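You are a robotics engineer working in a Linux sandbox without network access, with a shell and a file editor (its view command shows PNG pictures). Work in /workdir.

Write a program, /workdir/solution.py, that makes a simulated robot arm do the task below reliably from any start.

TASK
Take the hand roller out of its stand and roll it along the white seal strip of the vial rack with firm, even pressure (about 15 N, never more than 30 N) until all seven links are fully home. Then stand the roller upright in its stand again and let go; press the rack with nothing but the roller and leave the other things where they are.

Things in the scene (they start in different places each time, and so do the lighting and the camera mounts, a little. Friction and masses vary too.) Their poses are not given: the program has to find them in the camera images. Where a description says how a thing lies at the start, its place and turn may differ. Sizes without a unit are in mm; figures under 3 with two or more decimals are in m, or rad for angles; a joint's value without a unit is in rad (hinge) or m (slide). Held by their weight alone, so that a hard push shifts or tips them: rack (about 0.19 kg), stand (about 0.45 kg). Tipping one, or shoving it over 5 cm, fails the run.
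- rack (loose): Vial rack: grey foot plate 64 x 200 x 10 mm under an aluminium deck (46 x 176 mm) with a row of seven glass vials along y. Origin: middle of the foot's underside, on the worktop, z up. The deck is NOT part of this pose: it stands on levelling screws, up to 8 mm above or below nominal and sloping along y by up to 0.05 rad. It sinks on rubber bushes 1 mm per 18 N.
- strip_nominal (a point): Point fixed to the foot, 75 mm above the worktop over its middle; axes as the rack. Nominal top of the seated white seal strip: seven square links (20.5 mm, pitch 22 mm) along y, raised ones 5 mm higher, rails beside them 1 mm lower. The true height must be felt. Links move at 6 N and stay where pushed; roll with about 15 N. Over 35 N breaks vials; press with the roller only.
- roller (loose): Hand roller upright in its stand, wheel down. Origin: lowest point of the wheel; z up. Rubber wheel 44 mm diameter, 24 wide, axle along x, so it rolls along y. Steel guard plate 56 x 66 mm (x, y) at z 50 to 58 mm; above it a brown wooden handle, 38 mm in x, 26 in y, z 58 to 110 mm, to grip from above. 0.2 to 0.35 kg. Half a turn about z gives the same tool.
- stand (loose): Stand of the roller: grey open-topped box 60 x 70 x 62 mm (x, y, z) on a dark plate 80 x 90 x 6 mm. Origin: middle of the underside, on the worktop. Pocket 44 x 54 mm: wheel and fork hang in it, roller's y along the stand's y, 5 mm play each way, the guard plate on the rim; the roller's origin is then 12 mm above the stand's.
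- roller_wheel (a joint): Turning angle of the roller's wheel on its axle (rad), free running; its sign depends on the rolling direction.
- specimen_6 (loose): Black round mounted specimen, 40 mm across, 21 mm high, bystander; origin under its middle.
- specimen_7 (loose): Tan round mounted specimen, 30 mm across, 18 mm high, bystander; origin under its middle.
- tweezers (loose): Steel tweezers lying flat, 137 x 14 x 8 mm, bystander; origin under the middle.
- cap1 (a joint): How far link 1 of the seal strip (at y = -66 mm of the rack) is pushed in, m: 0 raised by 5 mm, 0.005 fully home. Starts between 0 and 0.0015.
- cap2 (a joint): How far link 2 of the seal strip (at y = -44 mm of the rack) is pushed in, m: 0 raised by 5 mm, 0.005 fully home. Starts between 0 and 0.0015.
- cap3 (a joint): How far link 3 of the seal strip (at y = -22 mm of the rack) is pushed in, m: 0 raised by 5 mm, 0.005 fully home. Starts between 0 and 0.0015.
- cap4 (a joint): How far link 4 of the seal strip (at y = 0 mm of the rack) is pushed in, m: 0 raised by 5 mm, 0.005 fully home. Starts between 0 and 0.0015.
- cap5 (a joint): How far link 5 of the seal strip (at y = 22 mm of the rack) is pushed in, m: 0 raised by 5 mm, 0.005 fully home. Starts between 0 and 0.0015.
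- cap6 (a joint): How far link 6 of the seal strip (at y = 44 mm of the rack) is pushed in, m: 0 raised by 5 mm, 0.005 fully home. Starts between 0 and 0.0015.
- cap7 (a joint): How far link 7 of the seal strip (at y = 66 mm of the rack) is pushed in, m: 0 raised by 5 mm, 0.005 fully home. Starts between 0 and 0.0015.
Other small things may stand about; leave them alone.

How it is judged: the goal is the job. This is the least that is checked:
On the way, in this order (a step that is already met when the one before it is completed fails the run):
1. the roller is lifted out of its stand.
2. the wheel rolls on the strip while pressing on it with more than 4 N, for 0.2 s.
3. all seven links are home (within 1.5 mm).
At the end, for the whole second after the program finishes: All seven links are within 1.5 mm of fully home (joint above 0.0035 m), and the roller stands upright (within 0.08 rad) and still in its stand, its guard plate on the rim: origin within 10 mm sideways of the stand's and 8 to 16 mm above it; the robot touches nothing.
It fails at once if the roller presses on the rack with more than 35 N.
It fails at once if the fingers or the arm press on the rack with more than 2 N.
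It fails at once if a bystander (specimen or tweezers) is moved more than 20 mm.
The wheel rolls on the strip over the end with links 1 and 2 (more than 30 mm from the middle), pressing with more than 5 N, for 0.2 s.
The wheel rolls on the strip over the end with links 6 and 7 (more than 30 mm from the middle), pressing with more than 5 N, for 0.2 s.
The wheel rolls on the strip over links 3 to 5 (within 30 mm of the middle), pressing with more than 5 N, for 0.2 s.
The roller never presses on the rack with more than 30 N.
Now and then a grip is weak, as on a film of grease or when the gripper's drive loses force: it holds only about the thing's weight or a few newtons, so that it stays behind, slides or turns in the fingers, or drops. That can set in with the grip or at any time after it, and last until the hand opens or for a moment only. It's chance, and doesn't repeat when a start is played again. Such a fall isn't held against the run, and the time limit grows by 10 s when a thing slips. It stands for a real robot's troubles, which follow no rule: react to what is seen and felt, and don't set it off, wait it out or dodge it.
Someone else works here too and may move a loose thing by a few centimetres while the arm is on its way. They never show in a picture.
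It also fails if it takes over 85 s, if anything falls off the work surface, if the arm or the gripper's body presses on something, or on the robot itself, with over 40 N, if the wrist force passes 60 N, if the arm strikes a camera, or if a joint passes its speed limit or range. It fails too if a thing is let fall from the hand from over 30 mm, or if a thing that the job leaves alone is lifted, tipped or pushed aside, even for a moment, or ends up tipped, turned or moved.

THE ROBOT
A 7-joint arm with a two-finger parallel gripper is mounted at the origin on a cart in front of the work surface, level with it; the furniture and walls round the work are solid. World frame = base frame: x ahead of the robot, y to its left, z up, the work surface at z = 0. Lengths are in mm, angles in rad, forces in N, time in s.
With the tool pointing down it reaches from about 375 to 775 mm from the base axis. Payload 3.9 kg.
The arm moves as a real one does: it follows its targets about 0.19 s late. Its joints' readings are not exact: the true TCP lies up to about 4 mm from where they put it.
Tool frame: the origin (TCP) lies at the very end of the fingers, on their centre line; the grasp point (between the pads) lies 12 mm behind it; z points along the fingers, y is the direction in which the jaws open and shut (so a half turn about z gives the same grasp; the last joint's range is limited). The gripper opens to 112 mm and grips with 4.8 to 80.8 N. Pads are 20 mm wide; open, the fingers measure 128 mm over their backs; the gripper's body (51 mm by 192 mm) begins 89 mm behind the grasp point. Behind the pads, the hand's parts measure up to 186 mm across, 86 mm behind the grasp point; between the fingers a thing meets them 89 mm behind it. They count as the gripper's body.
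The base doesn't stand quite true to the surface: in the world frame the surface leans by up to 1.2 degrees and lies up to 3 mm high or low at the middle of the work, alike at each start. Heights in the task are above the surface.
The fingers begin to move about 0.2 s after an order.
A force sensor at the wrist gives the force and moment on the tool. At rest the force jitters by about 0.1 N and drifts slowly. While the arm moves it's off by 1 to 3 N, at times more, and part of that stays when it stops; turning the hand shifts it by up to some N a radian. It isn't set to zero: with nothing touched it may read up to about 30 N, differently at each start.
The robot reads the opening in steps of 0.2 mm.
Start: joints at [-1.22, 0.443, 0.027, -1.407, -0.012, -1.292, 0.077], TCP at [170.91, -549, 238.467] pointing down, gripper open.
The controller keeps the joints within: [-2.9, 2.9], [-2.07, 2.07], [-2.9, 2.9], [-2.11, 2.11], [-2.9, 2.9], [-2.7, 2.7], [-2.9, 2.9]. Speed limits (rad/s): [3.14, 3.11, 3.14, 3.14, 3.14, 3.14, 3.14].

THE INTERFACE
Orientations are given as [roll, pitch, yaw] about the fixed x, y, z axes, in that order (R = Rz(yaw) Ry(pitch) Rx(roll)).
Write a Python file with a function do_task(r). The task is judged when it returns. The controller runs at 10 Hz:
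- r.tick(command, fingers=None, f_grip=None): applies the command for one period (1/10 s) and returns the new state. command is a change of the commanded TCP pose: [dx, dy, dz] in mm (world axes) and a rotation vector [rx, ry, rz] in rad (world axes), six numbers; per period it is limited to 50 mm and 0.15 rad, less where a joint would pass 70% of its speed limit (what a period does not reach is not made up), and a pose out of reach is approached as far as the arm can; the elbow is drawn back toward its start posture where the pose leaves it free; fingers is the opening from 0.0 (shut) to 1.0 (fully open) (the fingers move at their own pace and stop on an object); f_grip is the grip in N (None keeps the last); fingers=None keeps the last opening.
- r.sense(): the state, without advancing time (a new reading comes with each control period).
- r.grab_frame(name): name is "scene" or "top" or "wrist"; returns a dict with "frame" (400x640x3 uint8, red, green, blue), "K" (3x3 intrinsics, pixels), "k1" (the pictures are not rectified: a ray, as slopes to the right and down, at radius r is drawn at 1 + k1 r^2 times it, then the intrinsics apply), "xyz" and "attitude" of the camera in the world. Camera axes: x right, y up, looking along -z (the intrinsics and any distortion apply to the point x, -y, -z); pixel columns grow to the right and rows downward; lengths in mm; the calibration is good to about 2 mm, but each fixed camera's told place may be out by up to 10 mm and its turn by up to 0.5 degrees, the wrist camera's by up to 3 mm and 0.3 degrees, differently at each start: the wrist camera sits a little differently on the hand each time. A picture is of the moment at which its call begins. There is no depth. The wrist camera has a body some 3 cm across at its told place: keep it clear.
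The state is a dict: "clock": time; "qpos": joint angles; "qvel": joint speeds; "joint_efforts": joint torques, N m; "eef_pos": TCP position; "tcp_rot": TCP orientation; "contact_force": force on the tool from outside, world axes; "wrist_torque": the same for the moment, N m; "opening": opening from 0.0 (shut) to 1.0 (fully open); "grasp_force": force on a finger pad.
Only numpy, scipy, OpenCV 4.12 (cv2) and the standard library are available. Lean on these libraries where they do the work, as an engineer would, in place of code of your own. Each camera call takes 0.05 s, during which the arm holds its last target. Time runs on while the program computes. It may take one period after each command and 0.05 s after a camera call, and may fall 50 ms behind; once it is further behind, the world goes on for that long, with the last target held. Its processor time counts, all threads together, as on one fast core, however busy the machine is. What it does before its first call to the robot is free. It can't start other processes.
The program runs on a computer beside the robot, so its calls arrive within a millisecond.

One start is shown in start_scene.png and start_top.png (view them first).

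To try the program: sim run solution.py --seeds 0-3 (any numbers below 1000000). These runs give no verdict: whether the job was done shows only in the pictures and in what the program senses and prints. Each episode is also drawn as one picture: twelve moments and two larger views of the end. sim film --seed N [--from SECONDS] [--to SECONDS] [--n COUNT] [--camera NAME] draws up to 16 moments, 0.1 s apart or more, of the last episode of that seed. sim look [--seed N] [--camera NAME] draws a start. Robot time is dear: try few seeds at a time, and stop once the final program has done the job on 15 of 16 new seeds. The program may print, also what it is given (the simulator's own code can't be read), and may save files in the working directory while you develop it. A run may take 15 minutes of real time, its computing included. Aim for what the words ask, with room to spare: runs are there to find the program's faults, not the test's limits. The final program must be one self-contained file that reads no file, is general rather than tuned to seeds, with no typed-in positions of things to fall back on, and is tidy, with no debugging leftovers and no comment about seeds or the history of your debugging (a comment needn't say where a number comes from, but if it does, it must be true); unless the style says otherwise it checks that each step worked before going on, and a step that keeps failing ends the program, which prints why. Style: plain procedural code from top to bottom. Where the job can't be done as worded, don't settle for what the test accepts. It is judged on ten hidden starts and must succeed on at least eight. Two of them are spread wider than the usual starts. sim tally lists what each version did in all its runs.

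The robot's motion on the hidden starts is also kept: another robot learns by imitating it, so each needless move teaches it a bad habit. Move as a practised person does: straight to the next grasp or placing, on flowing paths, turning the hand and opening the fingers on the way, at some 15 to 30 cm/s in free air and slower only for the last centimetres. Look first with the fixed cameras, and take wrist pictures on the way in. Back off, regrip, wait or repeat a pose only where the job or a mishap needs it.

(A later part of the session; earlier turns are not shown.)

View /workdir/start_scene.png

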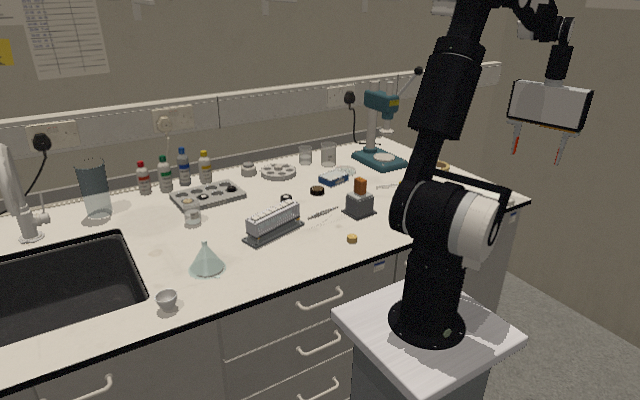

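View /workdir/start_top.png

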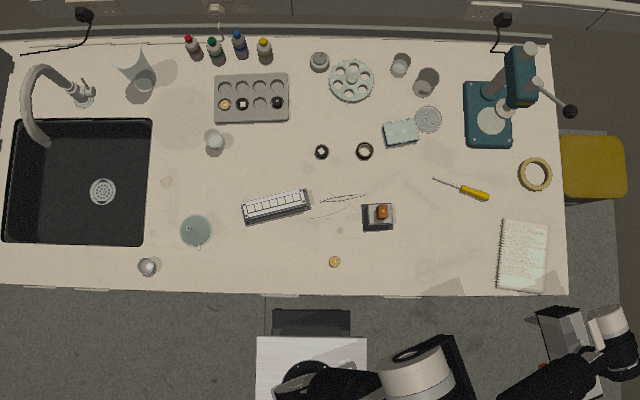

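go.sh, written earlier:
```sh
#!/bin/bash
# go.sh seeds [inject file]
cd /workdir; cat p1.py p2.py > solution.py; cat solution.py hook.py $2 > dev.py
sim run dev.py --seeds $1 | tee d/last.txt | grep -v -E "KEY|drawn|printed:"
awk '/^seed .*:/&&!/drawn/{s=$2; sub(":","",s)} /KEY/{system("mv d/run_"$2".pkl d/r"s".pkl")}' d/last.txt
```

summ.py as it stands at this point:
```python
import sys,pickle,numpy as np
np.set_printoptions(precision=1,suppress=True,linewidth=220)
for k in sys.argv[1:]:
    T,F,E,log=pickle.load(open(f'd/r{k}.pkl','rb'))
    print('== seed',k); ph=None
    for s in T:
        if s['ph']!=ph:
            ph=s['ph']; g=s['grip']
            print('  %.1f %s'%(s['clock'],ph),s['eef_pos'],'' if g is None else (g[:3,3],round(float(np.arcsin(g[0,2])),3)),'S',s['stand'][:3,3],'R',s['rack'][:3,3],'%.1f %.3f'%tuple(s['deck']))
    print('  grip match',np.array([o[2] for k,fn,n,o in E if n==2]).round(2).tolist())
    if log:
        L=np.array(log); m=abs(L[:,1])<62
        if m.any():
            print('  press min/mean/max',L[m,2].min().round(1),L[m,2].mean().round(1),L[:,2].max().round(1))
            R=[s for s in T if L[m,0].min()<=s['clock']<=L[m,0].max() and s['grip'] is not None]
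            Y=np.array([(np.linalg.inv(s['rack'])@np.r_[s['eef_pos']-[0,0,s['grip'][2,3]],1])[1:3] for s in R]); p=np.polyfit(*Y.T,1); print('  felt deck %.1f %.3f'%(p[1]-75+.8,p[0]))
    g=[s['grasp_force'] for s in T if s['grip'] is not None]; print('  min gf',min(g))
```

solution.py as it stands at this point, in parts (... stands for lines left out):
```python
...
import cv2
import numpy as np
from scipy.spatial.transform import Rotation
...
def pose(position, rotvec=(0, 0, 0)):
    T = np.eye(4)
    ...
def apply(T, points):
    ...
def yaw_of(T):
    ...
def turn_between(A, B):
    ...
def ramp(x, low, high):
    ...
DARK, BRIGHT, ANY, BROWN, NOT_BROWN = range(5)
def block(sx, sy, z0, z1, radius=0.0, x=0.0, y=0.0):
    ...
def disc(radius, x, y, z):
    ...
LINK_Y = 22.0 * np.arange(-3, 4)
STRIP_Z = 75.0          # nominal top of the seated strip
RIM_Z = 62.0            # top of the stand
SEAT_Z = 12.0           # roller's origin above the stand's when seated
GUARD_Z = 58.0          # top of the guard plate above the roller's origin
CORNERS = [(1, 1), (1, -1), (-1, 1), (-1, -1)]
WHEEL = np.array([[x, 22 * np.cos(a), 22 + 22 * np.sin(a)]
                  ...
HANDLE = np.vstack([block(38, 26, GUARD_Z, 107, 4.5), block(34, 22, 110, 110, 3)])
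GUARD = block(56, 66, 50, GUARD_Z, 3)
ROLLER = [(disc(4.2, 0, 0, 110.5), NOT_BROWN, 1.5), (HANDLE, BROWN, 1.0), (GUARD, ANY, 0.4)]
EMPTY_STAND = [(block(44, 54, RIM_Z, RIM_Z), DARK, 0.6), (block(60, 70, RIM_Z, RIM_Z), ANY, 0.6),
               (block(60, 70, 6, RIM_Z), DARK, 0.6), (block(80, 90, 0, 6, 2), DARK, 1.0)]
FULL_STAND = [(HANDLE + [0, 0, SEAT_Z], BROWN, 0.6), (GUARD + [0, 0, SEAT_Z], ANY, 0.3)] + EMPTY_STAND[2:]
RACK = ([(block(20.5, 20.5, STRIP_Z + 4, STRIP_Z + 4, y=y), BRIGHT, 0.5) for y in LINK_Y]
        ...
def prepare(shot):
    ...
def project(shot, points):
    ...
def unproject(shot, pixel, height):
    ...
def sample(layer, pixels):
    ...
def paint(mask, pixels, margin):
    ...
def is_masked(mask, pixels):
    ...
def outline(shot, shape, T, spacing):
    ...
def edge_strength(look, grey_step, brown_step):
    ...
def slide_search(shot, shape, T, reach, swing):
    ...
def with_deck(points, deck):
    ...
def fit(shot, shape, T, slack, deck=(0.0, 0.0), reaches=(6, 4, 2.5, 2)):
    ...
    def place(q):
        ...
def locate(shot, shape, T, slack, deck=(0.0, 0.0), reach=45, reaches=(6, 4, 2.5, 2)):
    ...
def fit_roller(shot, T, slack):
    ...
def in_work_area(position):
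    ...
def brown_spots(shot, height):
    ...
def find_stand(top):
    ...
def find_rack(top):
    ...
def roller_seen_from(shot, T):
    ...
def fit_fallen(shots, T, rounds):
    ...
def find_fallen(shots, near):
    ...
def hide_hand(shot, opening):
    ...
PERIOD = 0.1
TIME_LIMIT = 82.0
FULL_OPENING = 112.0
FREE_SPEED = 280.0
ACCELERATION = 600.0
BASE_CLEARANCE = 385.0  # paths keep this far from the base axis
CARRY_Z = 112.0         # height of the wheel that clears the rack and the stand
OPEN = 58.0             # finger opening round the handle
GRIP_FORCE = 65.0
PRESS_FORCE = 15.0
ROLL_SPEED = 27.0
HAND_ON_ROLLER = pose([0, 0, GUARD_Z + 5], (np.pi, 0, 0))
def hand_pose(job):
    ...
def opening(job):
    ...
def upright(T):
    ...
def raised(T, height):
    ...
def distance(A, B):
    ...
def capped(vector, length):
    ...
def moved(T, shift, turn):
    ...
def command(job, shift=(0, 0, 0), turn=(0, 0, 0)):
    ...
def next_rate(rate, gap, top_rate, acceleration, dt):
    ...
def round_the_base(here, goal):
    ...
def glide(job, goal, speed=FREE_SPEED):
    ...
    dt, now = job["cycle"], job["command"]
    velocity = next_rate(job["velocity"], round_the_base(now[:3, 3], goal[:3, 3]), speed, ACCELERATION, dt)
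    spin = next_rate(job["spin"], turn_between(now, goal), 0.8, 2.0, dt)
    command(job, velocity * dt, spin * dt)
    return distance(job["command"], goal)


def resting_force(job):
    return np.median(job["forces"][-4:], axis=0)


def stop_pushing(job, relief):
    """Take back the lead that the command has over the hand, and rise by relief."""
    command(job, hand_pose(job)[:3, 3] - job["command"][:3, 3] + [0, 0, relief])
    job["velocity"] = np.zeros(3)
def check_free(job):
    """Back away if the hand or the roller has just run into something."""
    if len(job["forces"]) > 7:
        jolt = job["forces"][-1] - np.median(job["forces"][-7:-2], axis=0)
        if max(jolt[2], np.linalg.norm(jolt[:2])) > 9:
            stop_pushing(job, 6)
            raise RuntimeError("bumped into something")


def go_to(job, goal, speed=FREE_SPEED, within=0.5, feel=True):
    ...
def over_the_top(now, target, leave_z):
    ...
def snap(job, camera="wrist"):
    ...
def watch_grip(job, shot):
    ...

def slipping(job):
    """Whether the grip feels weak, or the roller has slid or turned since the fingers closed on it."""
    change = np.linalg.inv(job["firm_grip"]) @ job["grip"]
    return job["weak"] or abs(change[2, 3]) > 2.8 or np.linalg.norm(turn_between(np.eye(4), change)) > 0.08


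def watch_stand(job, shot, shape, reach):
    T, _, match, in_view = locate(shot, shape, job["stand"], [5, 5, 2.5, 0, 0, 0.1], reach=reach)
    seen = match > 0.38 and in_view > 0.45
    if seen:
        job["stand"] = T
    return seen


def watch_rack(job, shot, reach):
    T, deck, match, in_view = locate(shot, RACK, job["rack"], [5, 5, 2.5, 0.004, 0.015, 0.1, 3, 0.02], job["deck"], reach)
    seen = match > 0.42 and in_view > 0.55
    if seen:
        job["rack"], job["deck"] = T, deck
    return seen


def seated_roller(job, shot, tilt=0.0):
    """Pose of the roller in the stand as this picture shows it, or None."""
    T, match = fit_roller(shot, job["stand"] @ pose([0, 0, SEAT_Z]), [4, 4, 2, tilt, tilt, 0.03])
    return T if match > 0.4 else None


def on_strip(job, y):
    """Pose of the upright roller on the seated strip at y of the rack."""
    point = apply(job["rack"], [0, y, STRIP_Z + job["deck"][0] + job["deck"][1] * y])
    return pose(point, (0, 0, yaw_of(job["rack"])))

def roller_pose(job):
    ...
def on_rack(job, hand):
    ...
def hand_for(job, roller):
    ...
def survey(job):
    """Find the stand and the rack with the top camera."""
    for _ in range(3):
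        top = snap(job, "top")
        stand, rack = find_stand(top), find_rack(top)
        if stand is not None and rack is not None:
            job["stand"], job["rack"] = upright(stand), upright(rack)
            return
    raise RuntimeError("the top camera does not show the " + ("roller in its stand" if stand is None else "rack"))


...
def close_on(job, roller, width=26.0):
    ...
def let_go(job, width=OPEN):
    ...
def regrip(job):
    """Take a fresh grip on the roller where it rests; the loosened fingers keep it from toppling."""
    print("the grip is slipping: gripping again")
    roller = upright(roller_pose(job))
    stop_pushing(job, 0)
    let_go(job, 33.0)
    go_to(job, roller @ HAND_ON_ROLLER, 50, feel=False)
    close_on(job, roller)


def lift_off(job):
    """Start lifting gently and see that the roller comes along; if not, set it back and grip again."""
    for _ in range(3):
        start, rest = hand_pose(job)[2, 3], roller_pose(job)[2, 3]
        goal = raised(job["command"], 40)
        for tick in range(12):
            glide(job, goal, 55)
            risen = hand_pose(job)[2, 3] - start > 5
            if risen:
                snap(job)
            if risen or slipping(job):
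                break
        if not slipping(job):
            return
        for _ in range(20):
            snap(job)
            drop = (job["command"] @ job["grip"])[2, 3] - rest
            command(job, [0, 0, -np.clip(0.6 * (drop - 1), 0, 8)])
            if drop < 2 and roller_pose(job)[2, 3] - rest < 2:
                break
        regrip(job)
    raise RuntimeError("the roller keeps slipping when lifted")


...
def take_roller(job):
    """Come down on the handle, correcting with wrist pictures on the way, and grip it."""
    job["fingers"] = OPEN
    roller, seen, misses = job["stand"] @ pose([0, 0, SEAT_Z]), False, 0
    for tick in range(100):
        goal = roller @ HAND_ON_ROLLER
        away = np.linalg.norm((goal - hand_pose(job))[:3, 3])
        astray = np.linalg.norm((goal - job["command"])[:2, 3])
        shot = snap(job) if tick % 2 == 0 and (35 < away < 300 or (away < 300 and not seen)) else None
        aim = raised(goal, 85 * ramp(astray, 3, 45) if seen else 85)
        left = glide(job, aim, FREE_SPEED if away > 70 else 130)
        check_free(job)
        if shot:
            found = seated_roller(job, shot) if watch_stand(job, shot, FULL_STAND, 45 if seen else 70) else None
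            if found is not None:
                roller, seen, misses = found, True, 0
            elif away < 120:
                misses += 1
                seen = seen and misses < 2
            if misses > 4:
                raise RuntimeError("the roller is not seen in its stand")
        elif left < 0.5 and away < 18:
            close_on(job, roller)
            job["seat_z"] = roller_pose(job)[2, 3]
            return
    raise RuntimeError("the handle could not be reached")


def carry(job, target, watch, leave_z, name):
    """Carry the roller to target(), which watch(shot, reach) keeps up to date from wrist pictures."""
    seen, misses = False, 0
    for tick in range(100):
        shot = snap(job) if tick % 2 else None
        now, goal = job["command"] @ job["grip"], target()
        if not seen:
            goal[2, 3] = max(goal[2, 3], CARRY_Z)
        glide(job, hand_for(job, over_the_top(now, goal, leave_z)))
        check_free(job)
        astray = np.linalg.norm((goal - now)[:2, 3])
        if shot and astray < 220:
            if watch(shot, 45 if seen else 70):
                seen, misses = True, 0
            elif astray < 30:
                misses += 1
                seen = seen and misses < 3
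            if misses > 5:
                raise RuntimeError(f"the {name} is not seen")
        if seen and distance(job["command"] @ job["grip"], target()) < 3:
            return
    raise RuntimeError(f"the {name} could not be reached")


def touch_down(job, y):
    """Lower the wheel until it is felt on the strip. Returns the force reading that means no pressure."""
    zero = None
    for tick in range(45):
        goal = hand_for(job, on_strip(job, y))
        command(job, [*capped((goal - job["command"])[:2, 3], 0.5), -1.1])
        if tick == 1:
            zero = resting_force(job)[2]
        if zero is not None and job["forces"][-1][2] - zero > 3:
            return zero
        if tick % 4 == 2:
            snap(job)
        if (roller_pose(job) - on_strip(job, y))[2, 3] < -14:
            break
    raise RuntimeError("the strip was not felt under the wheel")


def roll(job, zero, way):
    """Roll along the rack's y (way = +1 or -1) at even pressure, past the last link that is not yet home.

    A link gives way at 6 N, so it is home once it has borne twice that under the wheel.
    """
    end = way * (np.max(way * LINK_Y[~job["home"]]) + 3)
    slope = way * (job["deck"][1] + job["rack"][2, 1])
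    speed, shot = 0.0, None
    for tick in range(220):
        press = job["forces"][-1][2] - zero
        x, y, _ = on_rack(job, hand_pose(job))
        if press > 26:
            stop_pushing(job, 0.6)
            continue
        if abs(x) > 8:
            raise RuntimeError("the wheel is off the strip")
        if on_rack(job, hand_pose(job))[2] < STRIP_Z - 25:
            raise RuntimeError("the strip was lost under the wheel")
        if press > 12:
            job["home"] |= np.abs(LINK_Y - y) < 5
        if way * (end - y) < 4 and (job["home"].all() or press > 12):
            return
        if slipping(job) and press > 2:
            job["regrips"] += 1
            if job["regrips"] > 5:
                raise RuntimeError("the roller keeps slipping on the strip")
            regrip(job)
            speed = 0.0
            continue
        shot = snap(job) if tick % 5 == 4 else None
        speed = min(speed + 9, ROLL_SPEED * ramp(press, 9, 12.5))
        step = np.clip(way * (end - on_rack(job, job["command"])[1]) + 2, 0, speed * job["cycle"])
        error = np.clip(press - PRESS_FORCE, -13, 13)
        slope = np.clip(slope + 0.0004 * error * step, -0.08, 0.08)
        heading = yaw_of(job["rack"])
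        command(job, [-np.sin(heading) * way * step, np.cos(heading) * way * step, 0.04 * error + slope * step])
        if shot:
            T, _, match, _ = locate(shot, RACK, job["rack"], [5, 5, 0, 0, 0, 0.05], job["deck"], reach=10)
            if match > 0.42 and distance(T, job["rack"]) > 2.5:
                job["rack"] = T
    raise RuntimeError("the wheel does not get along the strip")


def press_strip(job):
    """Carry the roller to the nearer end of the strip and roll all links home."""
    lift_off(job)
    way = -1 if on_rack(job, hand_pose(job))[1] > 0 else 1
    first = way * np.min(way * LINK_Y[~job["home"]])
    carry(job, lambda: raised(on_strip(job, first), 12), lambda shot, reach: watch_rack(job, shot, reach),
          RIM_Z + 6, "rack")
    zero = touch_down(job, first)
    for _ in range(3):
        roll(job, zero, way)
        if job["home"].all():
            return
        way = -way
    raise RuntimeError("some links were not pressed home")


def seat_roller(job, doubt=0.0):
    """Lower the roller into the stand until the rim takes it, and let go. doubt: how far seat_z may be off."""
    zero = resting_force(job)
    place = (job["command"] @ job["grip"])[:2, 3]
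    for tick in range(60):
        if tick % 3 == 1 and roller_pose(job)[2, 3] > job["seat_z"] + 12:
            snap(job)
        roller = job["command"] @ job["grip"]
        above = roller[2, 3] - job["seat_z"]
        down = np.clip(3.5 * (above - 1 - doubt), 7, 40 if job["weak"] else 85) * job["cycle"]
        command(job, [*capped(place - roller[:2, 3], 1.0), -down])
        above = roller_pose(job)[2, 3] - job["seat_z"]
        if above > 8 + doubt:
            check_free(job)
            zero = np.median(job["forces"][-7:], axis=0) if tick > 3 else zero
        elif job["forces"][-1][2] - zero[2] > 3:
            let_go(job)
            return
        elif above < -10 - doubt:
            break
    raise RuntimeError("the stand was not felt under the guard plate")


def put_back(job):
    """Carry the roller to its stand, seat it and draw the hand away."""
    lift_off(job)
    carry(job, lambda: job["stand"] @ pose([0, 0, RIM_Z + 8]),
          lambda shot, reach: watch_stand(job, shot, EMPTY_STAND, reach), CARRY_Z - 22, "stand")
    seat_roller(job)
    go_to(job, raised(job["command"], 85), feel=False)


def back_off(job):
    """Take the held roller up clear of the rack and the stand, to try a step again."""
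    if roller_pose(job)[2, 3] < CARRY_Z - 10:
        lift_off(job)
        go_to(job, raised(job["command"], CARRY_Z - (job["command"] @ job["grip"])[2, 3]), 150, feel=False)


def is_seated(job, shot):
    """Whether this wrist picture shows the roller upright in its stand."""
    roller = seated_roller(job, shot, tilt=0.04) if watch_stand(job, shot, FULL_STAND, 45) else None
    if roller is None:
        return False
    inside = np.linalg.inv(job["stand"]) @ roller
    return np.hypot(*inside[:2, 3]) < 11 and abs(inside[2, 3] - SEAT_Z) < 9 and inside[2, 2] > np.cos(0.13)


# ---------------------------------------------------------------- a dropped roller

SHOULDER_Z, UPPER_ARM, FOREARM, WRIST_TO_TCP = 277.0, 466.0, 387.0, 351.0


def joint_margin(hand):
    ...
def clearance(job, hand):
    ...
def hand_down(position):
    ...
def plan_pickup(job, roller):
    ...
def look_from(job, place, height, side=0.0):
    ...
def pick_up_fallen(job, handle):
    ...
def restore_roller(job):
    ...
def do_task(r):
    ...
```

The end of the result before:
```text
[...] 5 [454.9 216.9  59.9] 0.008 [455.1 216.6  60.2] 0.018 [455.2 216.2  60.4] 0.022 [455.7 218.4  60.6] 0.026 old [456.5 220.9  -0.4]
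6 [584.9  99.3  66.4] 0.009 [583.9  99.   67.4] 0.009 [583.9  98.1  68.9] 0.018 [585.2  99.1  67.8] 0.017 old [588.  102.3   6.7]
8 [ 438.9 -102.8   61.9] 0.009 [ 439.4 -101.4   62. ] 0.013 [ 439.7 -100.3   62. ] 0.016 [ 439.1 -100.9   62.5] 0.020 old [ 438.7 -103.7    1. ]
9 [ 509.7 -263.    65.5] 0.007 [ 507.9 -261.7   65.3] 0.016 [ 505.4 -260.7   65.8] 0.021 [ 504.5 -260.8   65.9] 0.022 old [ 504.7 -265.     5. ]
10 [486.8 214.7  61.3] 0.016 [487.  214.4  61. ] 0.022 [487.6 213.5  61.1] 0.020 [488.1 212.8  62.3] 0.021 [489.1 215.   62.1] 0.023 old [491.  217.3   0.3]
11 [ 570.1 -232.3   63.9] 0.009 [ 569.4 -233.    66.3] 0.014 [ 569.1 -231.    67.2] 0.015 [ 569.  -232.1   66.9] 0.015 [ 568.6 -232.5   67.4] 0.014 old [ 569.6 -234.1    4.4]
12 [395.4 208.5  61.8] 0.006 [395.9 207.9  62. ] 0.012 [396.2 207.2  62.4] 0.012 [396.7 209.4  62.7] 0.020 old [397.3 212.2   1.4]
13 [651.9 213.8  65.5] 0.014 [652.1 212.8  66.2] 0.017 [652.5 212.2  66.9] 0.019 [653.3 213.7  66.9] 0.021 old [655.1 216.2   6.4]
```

```bash
cd /workdir; python3 - <<'E'
s=open('p2.py').read()
def sub(a,b,new):
    global s
    i=s.index(a); j=s.index(b,i); s=s[:i]+new+s[j:]
sub('def watch_stand','def seated_roller','''def watch_stand(job, shot, shape, reach):
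    """Update the stand's pose from a wrist picture. Its lean shows only while the rim is uncovered."""
    lean = 0.012 if shape is EMPTY_STAND else 0.0
    T, _, match, in_view = locate(shot, shape, job["stand"], [5, 5, 2.5, lean / 2, lean, 0.1], reach=reach,
                                  reaches=(10, 6, 4, 2.5, 2))
    seen = match > 0.38 and in_view > 0.45
    if seen:
        job["stand"] = T
    return seen


def watch_rack(job, shot, reach):
    """Update the rack's pose and its deck's height and slope from a wrist picture."""
    T, deck, match, in_view = locate(shot, RACK, job["rack"], [5, 5, 2.5, 0.004, 0.015, 0.1, 4, 0.015], job["deck"],
                                     reach, reaches=(12, 12, 8, 5, 3, 2))
    seen = match > 0.42 and in_view > 0.55
    if seen:
        job["rack"], job["deck"] = T, np.clip(deck, [-10, -0.05], [10, 0.05])
    return seen


''')
s=s.replace('''def resting_force(job):
    return np.median(job["forces"][-4:], axis=0)
''','''def force_before(job):
    """The force reading of a moment ago, against which a touch stands out."""
    return np.median(job["forces"][-7:-2], axis=0)
''').replace('np.median(job["forces"][-7:-2], axis=0)\n        if max','force_before(job)\n        if max')
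s=s.replace('''        if seen and distance(job["command"] @ job["grip"], target()) < 3:
            return''','''        now, goal = job["command"] @ job["grip"], target()
        above = now[2, 3] - goal[2, 3]
        if seen and -3 < above < 14 and distance(now, raised(goal, above)) < 4:
            return''')
sub('def touch_down','def back_off','''def touch_down(job, y):
    """Lower the wheel until it is felt on the strip. Returns the force reading that means no pressure."""
    for tick in range(70):
        shot = snap(job) if tick % 3 == 1 else None
        goal = hand_for(job, on_strip(job, y))
        gap = (goal - job["command"])[:3, 3]
        if np.linalg.norm(gap[:2]) > 5:         # the rack has been moved
            glide(job, raised(goal, 22), 120)
        else:
            down = np.clip(3.5 * (-gap[2] - 8), 11, 70) * job["cycle"]
            command(job, [*capped(gap[:2], 1.0), -down], capped(turn_between(job["command"], goal), 0.01))
        height = (hand_pose(job) - goal)[2, 3]
        if height > 18:
            check_free(job)
        elif job["forces"][-1][2] - force_before(job)[2] > 3.2:
            return force_before(job)[2]
        if height < -14:
            break
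        if shot:
            watch_rack(job, shot, 45)
    raise RuntimeError("the strip was not felt under the wheel")


def follow_rack(job, shot):
    """Notice if the rack slides under the wheel."""
    for reach in (10, 45):
        T, _, match, _ = locate(shot, RACK, job["rack"], [5, 5, 0, 0, 0, 0.05], job["deck"], reach)
        if match > 0.42:
            if distance(T, job["rack"]) > 2.5:
                job["rack"] = T
            return


def roll(job, zero, way):
    """Roll along the rack's y (way = +1 or -1) at even pressure, past the last link that is not yet home.

    A link gives way at 6 N, so it is home once the wheel has pressed on its middle with twice that.
    The wheel keeps creeping while the pressure builds, as joints at rest stick and then jerk.
    """
    end = np.max(way * LINK_Y[~job["home"]]) + 1
    slope = 0.8 * way * (job["deck"][1] + job["rack"][2, 1])
    speed, last_error = 0.0, None
    for tick in range(200):
        press = job["forces"][-1][2] - zero
        x, y, z = on_rack(job, hand_pose(job))
        if abs(x) > 8 or z < STRIP_Z - 22:
            raise RuntimeError("the wheel is off the strip")
        if press > 12:
            job["home"] |= np.abs(LINK_Y - y) < 6
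        if slipping(job) and press > 2:
            regrip(job)
            speed, last_error = 0.0, None
            continue
        if way * y > end - 3 and press > 12:
            return
        shot = snap(job) if tick % 5 == 2 else None

        error = press - PRESS_FORCE
        wanted = 6 + (ROLL_SPEED - 6) * ramp(-abs(error), -6, -3)
        speed = np.clip(wanted, speed - 7, speed + 4)
        step = np.clip(end + 8 - way * on_rack(job, job["command"])[1], 0, speed * job["cycle"])
        slope = np.clip(slope + 0.0004 * np.clip(error, -5, 5) * step, -0.07, 0.07)
        rise = 0.04 * error + 0.05 * (error - np.clip(error, -4, 4)) + slope * step
        rise += 0.06 * (error - last_error) if last_error is not None else 0.0
        last_error = error
        heading = yaw_of(job["rack"])
        command(job, [-np.sin(heading) * way * step, np.cos(heading) * way * step, np.clip(rise, -0.7, 2.0)])
        if shot:
            follow_rack(job, shot)
    raise RuntimeError("the wheel does not get along the strip")


def press_strip(job):
    """Carry the roller to the nearer end of the strip and roll all links home."""
    lift_off(job)
    way = -1 if on_rack(job, hand_pose(job))[1] > 0 else 1
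    start = way * (np.min(way * LINK_Y[~job["home"]]) - 5)
    carry(job, lambda: raised(on_strip(job, start), 16), lambda shot, reach: watch_rack(job, shot, reach),
          RIM_Z + 6, "rack")
    zero = touch_down(job, start)
    for _ in range(3):
        roll(job, zero, way)
        if job["home"].all():
            return
        way = -way
    raise RuntimeError("some links were not pressed home")


def seat_roller(job, doubt=0.0):
    """Lower the roller into the stand until the rim takes it, and let go. doubt: how far seat_z may be off."""
    for tick in range(70):
        height = roller_pose(job)[2, 3] - job["seat_z"]
        shot = snap(job) if tick % 3 == 1 and height > 15 else None
        pocket = apply(job["stand"], [0, 0, RIM_Z])[:2]
        roller = job["command"] @ job["grip"]
        astray = pocket - roller_pose(job)[:2, 3]
        above = roller[2, 3] - job["seat_z"]
        speed = np.clip(3.5 * (above - 1 - doubt), 7, 80)
        if above > 27 or job["weak"]:           # the fork, which has the least play, has yet to pass the rim
            speed = min(speed, 35 + 3 * max(above - 42, 0)) * (1 - ramp(np.linalg.norm(astray), 3, 7) * (above > 27))
        aside = capped(pocket + 0.4 * capped(astray, 3) - roller[:2, 3], 3.0)
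        command(job, [*aside, -speed * job["cycle"]])
        height = roller_pose(job)[2, 3] - job["seat_z"]
        if height > 8 + doubt:
            check_free(job)
        elif job["forces"][-1][2] - force_before(job)[2] > 3:
            let_go(job)
            return
        elif height < -10 - doubt:
            break
        if shot and height > RIM_Z - SEAT_Z - 8:
            watch_stand(job, shot, EMPTY_STAND, 45)
    raise RuntimeError("the stand was not felt under the guard plate")


def put_back(job):
    """Carry the roller to its stand, seat it and draw the hand away."""
    lift_off(job)
    carry(job, lambda: job["stand"] @ pose([0, 0, RIM_Z + 10]),
          lambda shot, reach: watch_stand(job, shot, EMPTY_STAND, reach), CARRY_Z - 22, "stand")
    seat_roller(job)
    go_to(job, raised(job["command"], 85), feel=False)


''')
s=s.replace('''    for _ in range(3):
        start, rest''','''    if roller_pose(job)[2, 3] > CARRY_Z - 10:
        return
    for _ in range(3):
        start, rest''')
sub('    if roller_pose(job)[2, 3] < CARRY_Z - 10:\n        lift_off','def is_seated','''    lift_off(job)
    go_to(job, hand_for(job, pose([*roller_pose(job)[:2, 3], CARRY_Z], (0, 0, yaw_of(roller_pose(job))))), 150, feel=False)


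''')
s=s.replace('''    print("the grip is slipping: gripping again")
''','''    job["regrips"] += 1
    if job["regrips"] > 8:
        raise RuntimeError("the roller keeps slipping")
    print(f"at {job['state']['clock']:.1f} s: the grip is weak or slipping, gripping again")
''')
s=s.replace("away = np.linalg.norm((goal - hand_pose(job))[:3, 3])","away = np.linalg.norm((goal - hand_pose(job))[:3, 3])").replace("(35 < away < 300 or (away < 300 and not seen))","away < 240 and (away > 35 or not seen)")
open('p2.py','w').write(s)
E
cat > pl.py <<'E'
import sys,pickle,numpy as np,cv2
O=[]
for k in sys.argv[1:]:
    T,F,E,log=pickle.load(open(f'd/r{k}.pkl','rb'))
    im=np.full((260,1500,3),255,'u1'); t=np.array([s['clock'] for s in T]); X=t*1500/max(22,t[-1])
    for v in (0,15,30): cv2.line(im,(0,240-v*7),(1500,240-v*7),(200,200,200))
    P=np.array([s['eef_pos'] for s in T]); v=np.r_[0,np.linalg.norm(np.diff(P,axis=0),axis=1)/np.diff(t)]
    Fz=np.array([s['contact_force'][2] for s in T]); i=[j for j,s in enumerate(T) if 'touch' in s['ph']]; z=np.median(Fz[i]) if i else Fz[0]
    for y,c in(((Fz-z)*7,(0,0,255)),(v*.7,(255,0,0)),(P[:,2],(0,150,0))): cv2.polylines(im,[np.c_[X,240-y].astype('i4')],False,c,1,16)
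    cv2.putText(im,k,(5,20),0,.7,(0,0,0),2); O.append(im)
cv2.imwrite('d/o.png',np.vstack(O))
E
./go.sh 8-13; python3 summ.py 8 9 10 11 12 13 | grep -E "seed|press |felt|regrip"; python3 pl.py 8 9 10 11 12 13
```

View /workdir/d/o.png

```text
seed 8: ran (20.03 s, 0.13 s of it while the program computed)
  peaks (forces smoothed over 0.04 s; joint_speed as a share of its limit): {'wrist_N': 20.88, 'joint_speed': 0.22}; upsets: ['rack was moved 16 mm at 5.2 s']
    done: all links pressed home, roller back in its stand
seed 9: ran (20.88 s, 0.13 s of it while the program computed)
  peaks (forces smoothed over 0.04 s; joint_speed as a share of its limit): {'wrist_N': 25.81, 'joint_speed': 0.2}; upsets: ['rack was moved 22 mm at 5.3 s']
    done: all links pressed home, roller back in its stand
seed 10: ran (21.88 s, 0.13 s of it while the program computed)
  peaks (forces smoothed over 0.04 s; joint_speed as a share of its limit): {'wrist_N': 19.12, 'joint_speed': 0.27}
    done: all links pressed home, roller back in its stand
seed 11: ran (21.73 s, 0.13 s of it while the program computed)
  peaks (forces smoothed over 0.04 s; joint_speed as a share of its limit): {'wrist_N': 30.81, 'joint_speed': 0.24}
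    at 4.0 s: the grip is weak or slipping, gripping again
    done: all links pressed home, roller back in its stand
seed 12: ran (21.54 s, 0.14 s of it while the program computed)
  peaks (forces smoothed over 0.04 s; joint_speed as a share of its limit): {'wrist_N': 22.06, 'joint_speed': 0.26}
    done: all links pressed home, roller back in its stand
seed 13: ran (22.87 s, 0.12 s of it while the program computed)
  peaks (forces smoothed over 0.04 s; joint_speed as a share of its limit): {'wrist_N': 22.19, 'joint_speed': 0.21}; upsets: ['rack was moved 32 mm at 1.7 s']
    done: all links pressed home, roller back in its stand
6 run
== seed 8
  press min/mean/max 13.3 14.8 18.9
  felt deck -6.7 -0.003
== seed 9
  press min/mean/max 12.6 15.4 28.5
  felt deck 8.8 -0.038
== seed 10
  press min/mean/max 11.9 15.1 21.3
  felt deck 4.5 -0.011
== seed 11
  4.1 press_strip/lift_off/regrip/stop_pushing [ 566.8 -232.6   79.2] (array([-1.2,  1.5, 64.7]), -0.009) S [ 570.  -232.5   -1.2] R [558.  193.3   0. ] 0.0 0.000
  4.2 press_strip/lift_off/regrip/let_go [ 566.7 -232.7   79.2]  S [ 570.  -232.5   -1.2] R [558.  193.3   0. ] 0.0 0.000
  4.6 press_strip/lift_off/regrip [ 566.8 -233.1   80. ]  S [ 570.  -232.5   -1.2] R [558.  193.3   0. ] 0.0 0.000
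  4.7 press_strip/lift_off/regrip/close_on [ 565.9 -233.5   79.4]  S [ 570.  -232.5   -1.2] R [558.  193.3   0. ] 0.0 0.000
  press min/mean/max 12.4 14.5 18.9
  felt deck 4.0 -0.022
== seed 12
  press min/mean/max 12.2 14.8 20.5
  felt deck 6.7 0.006
== seed 13
  press min/mean/max 11.9 16.8 24.9
  felt deck 4.1 -0.042
```

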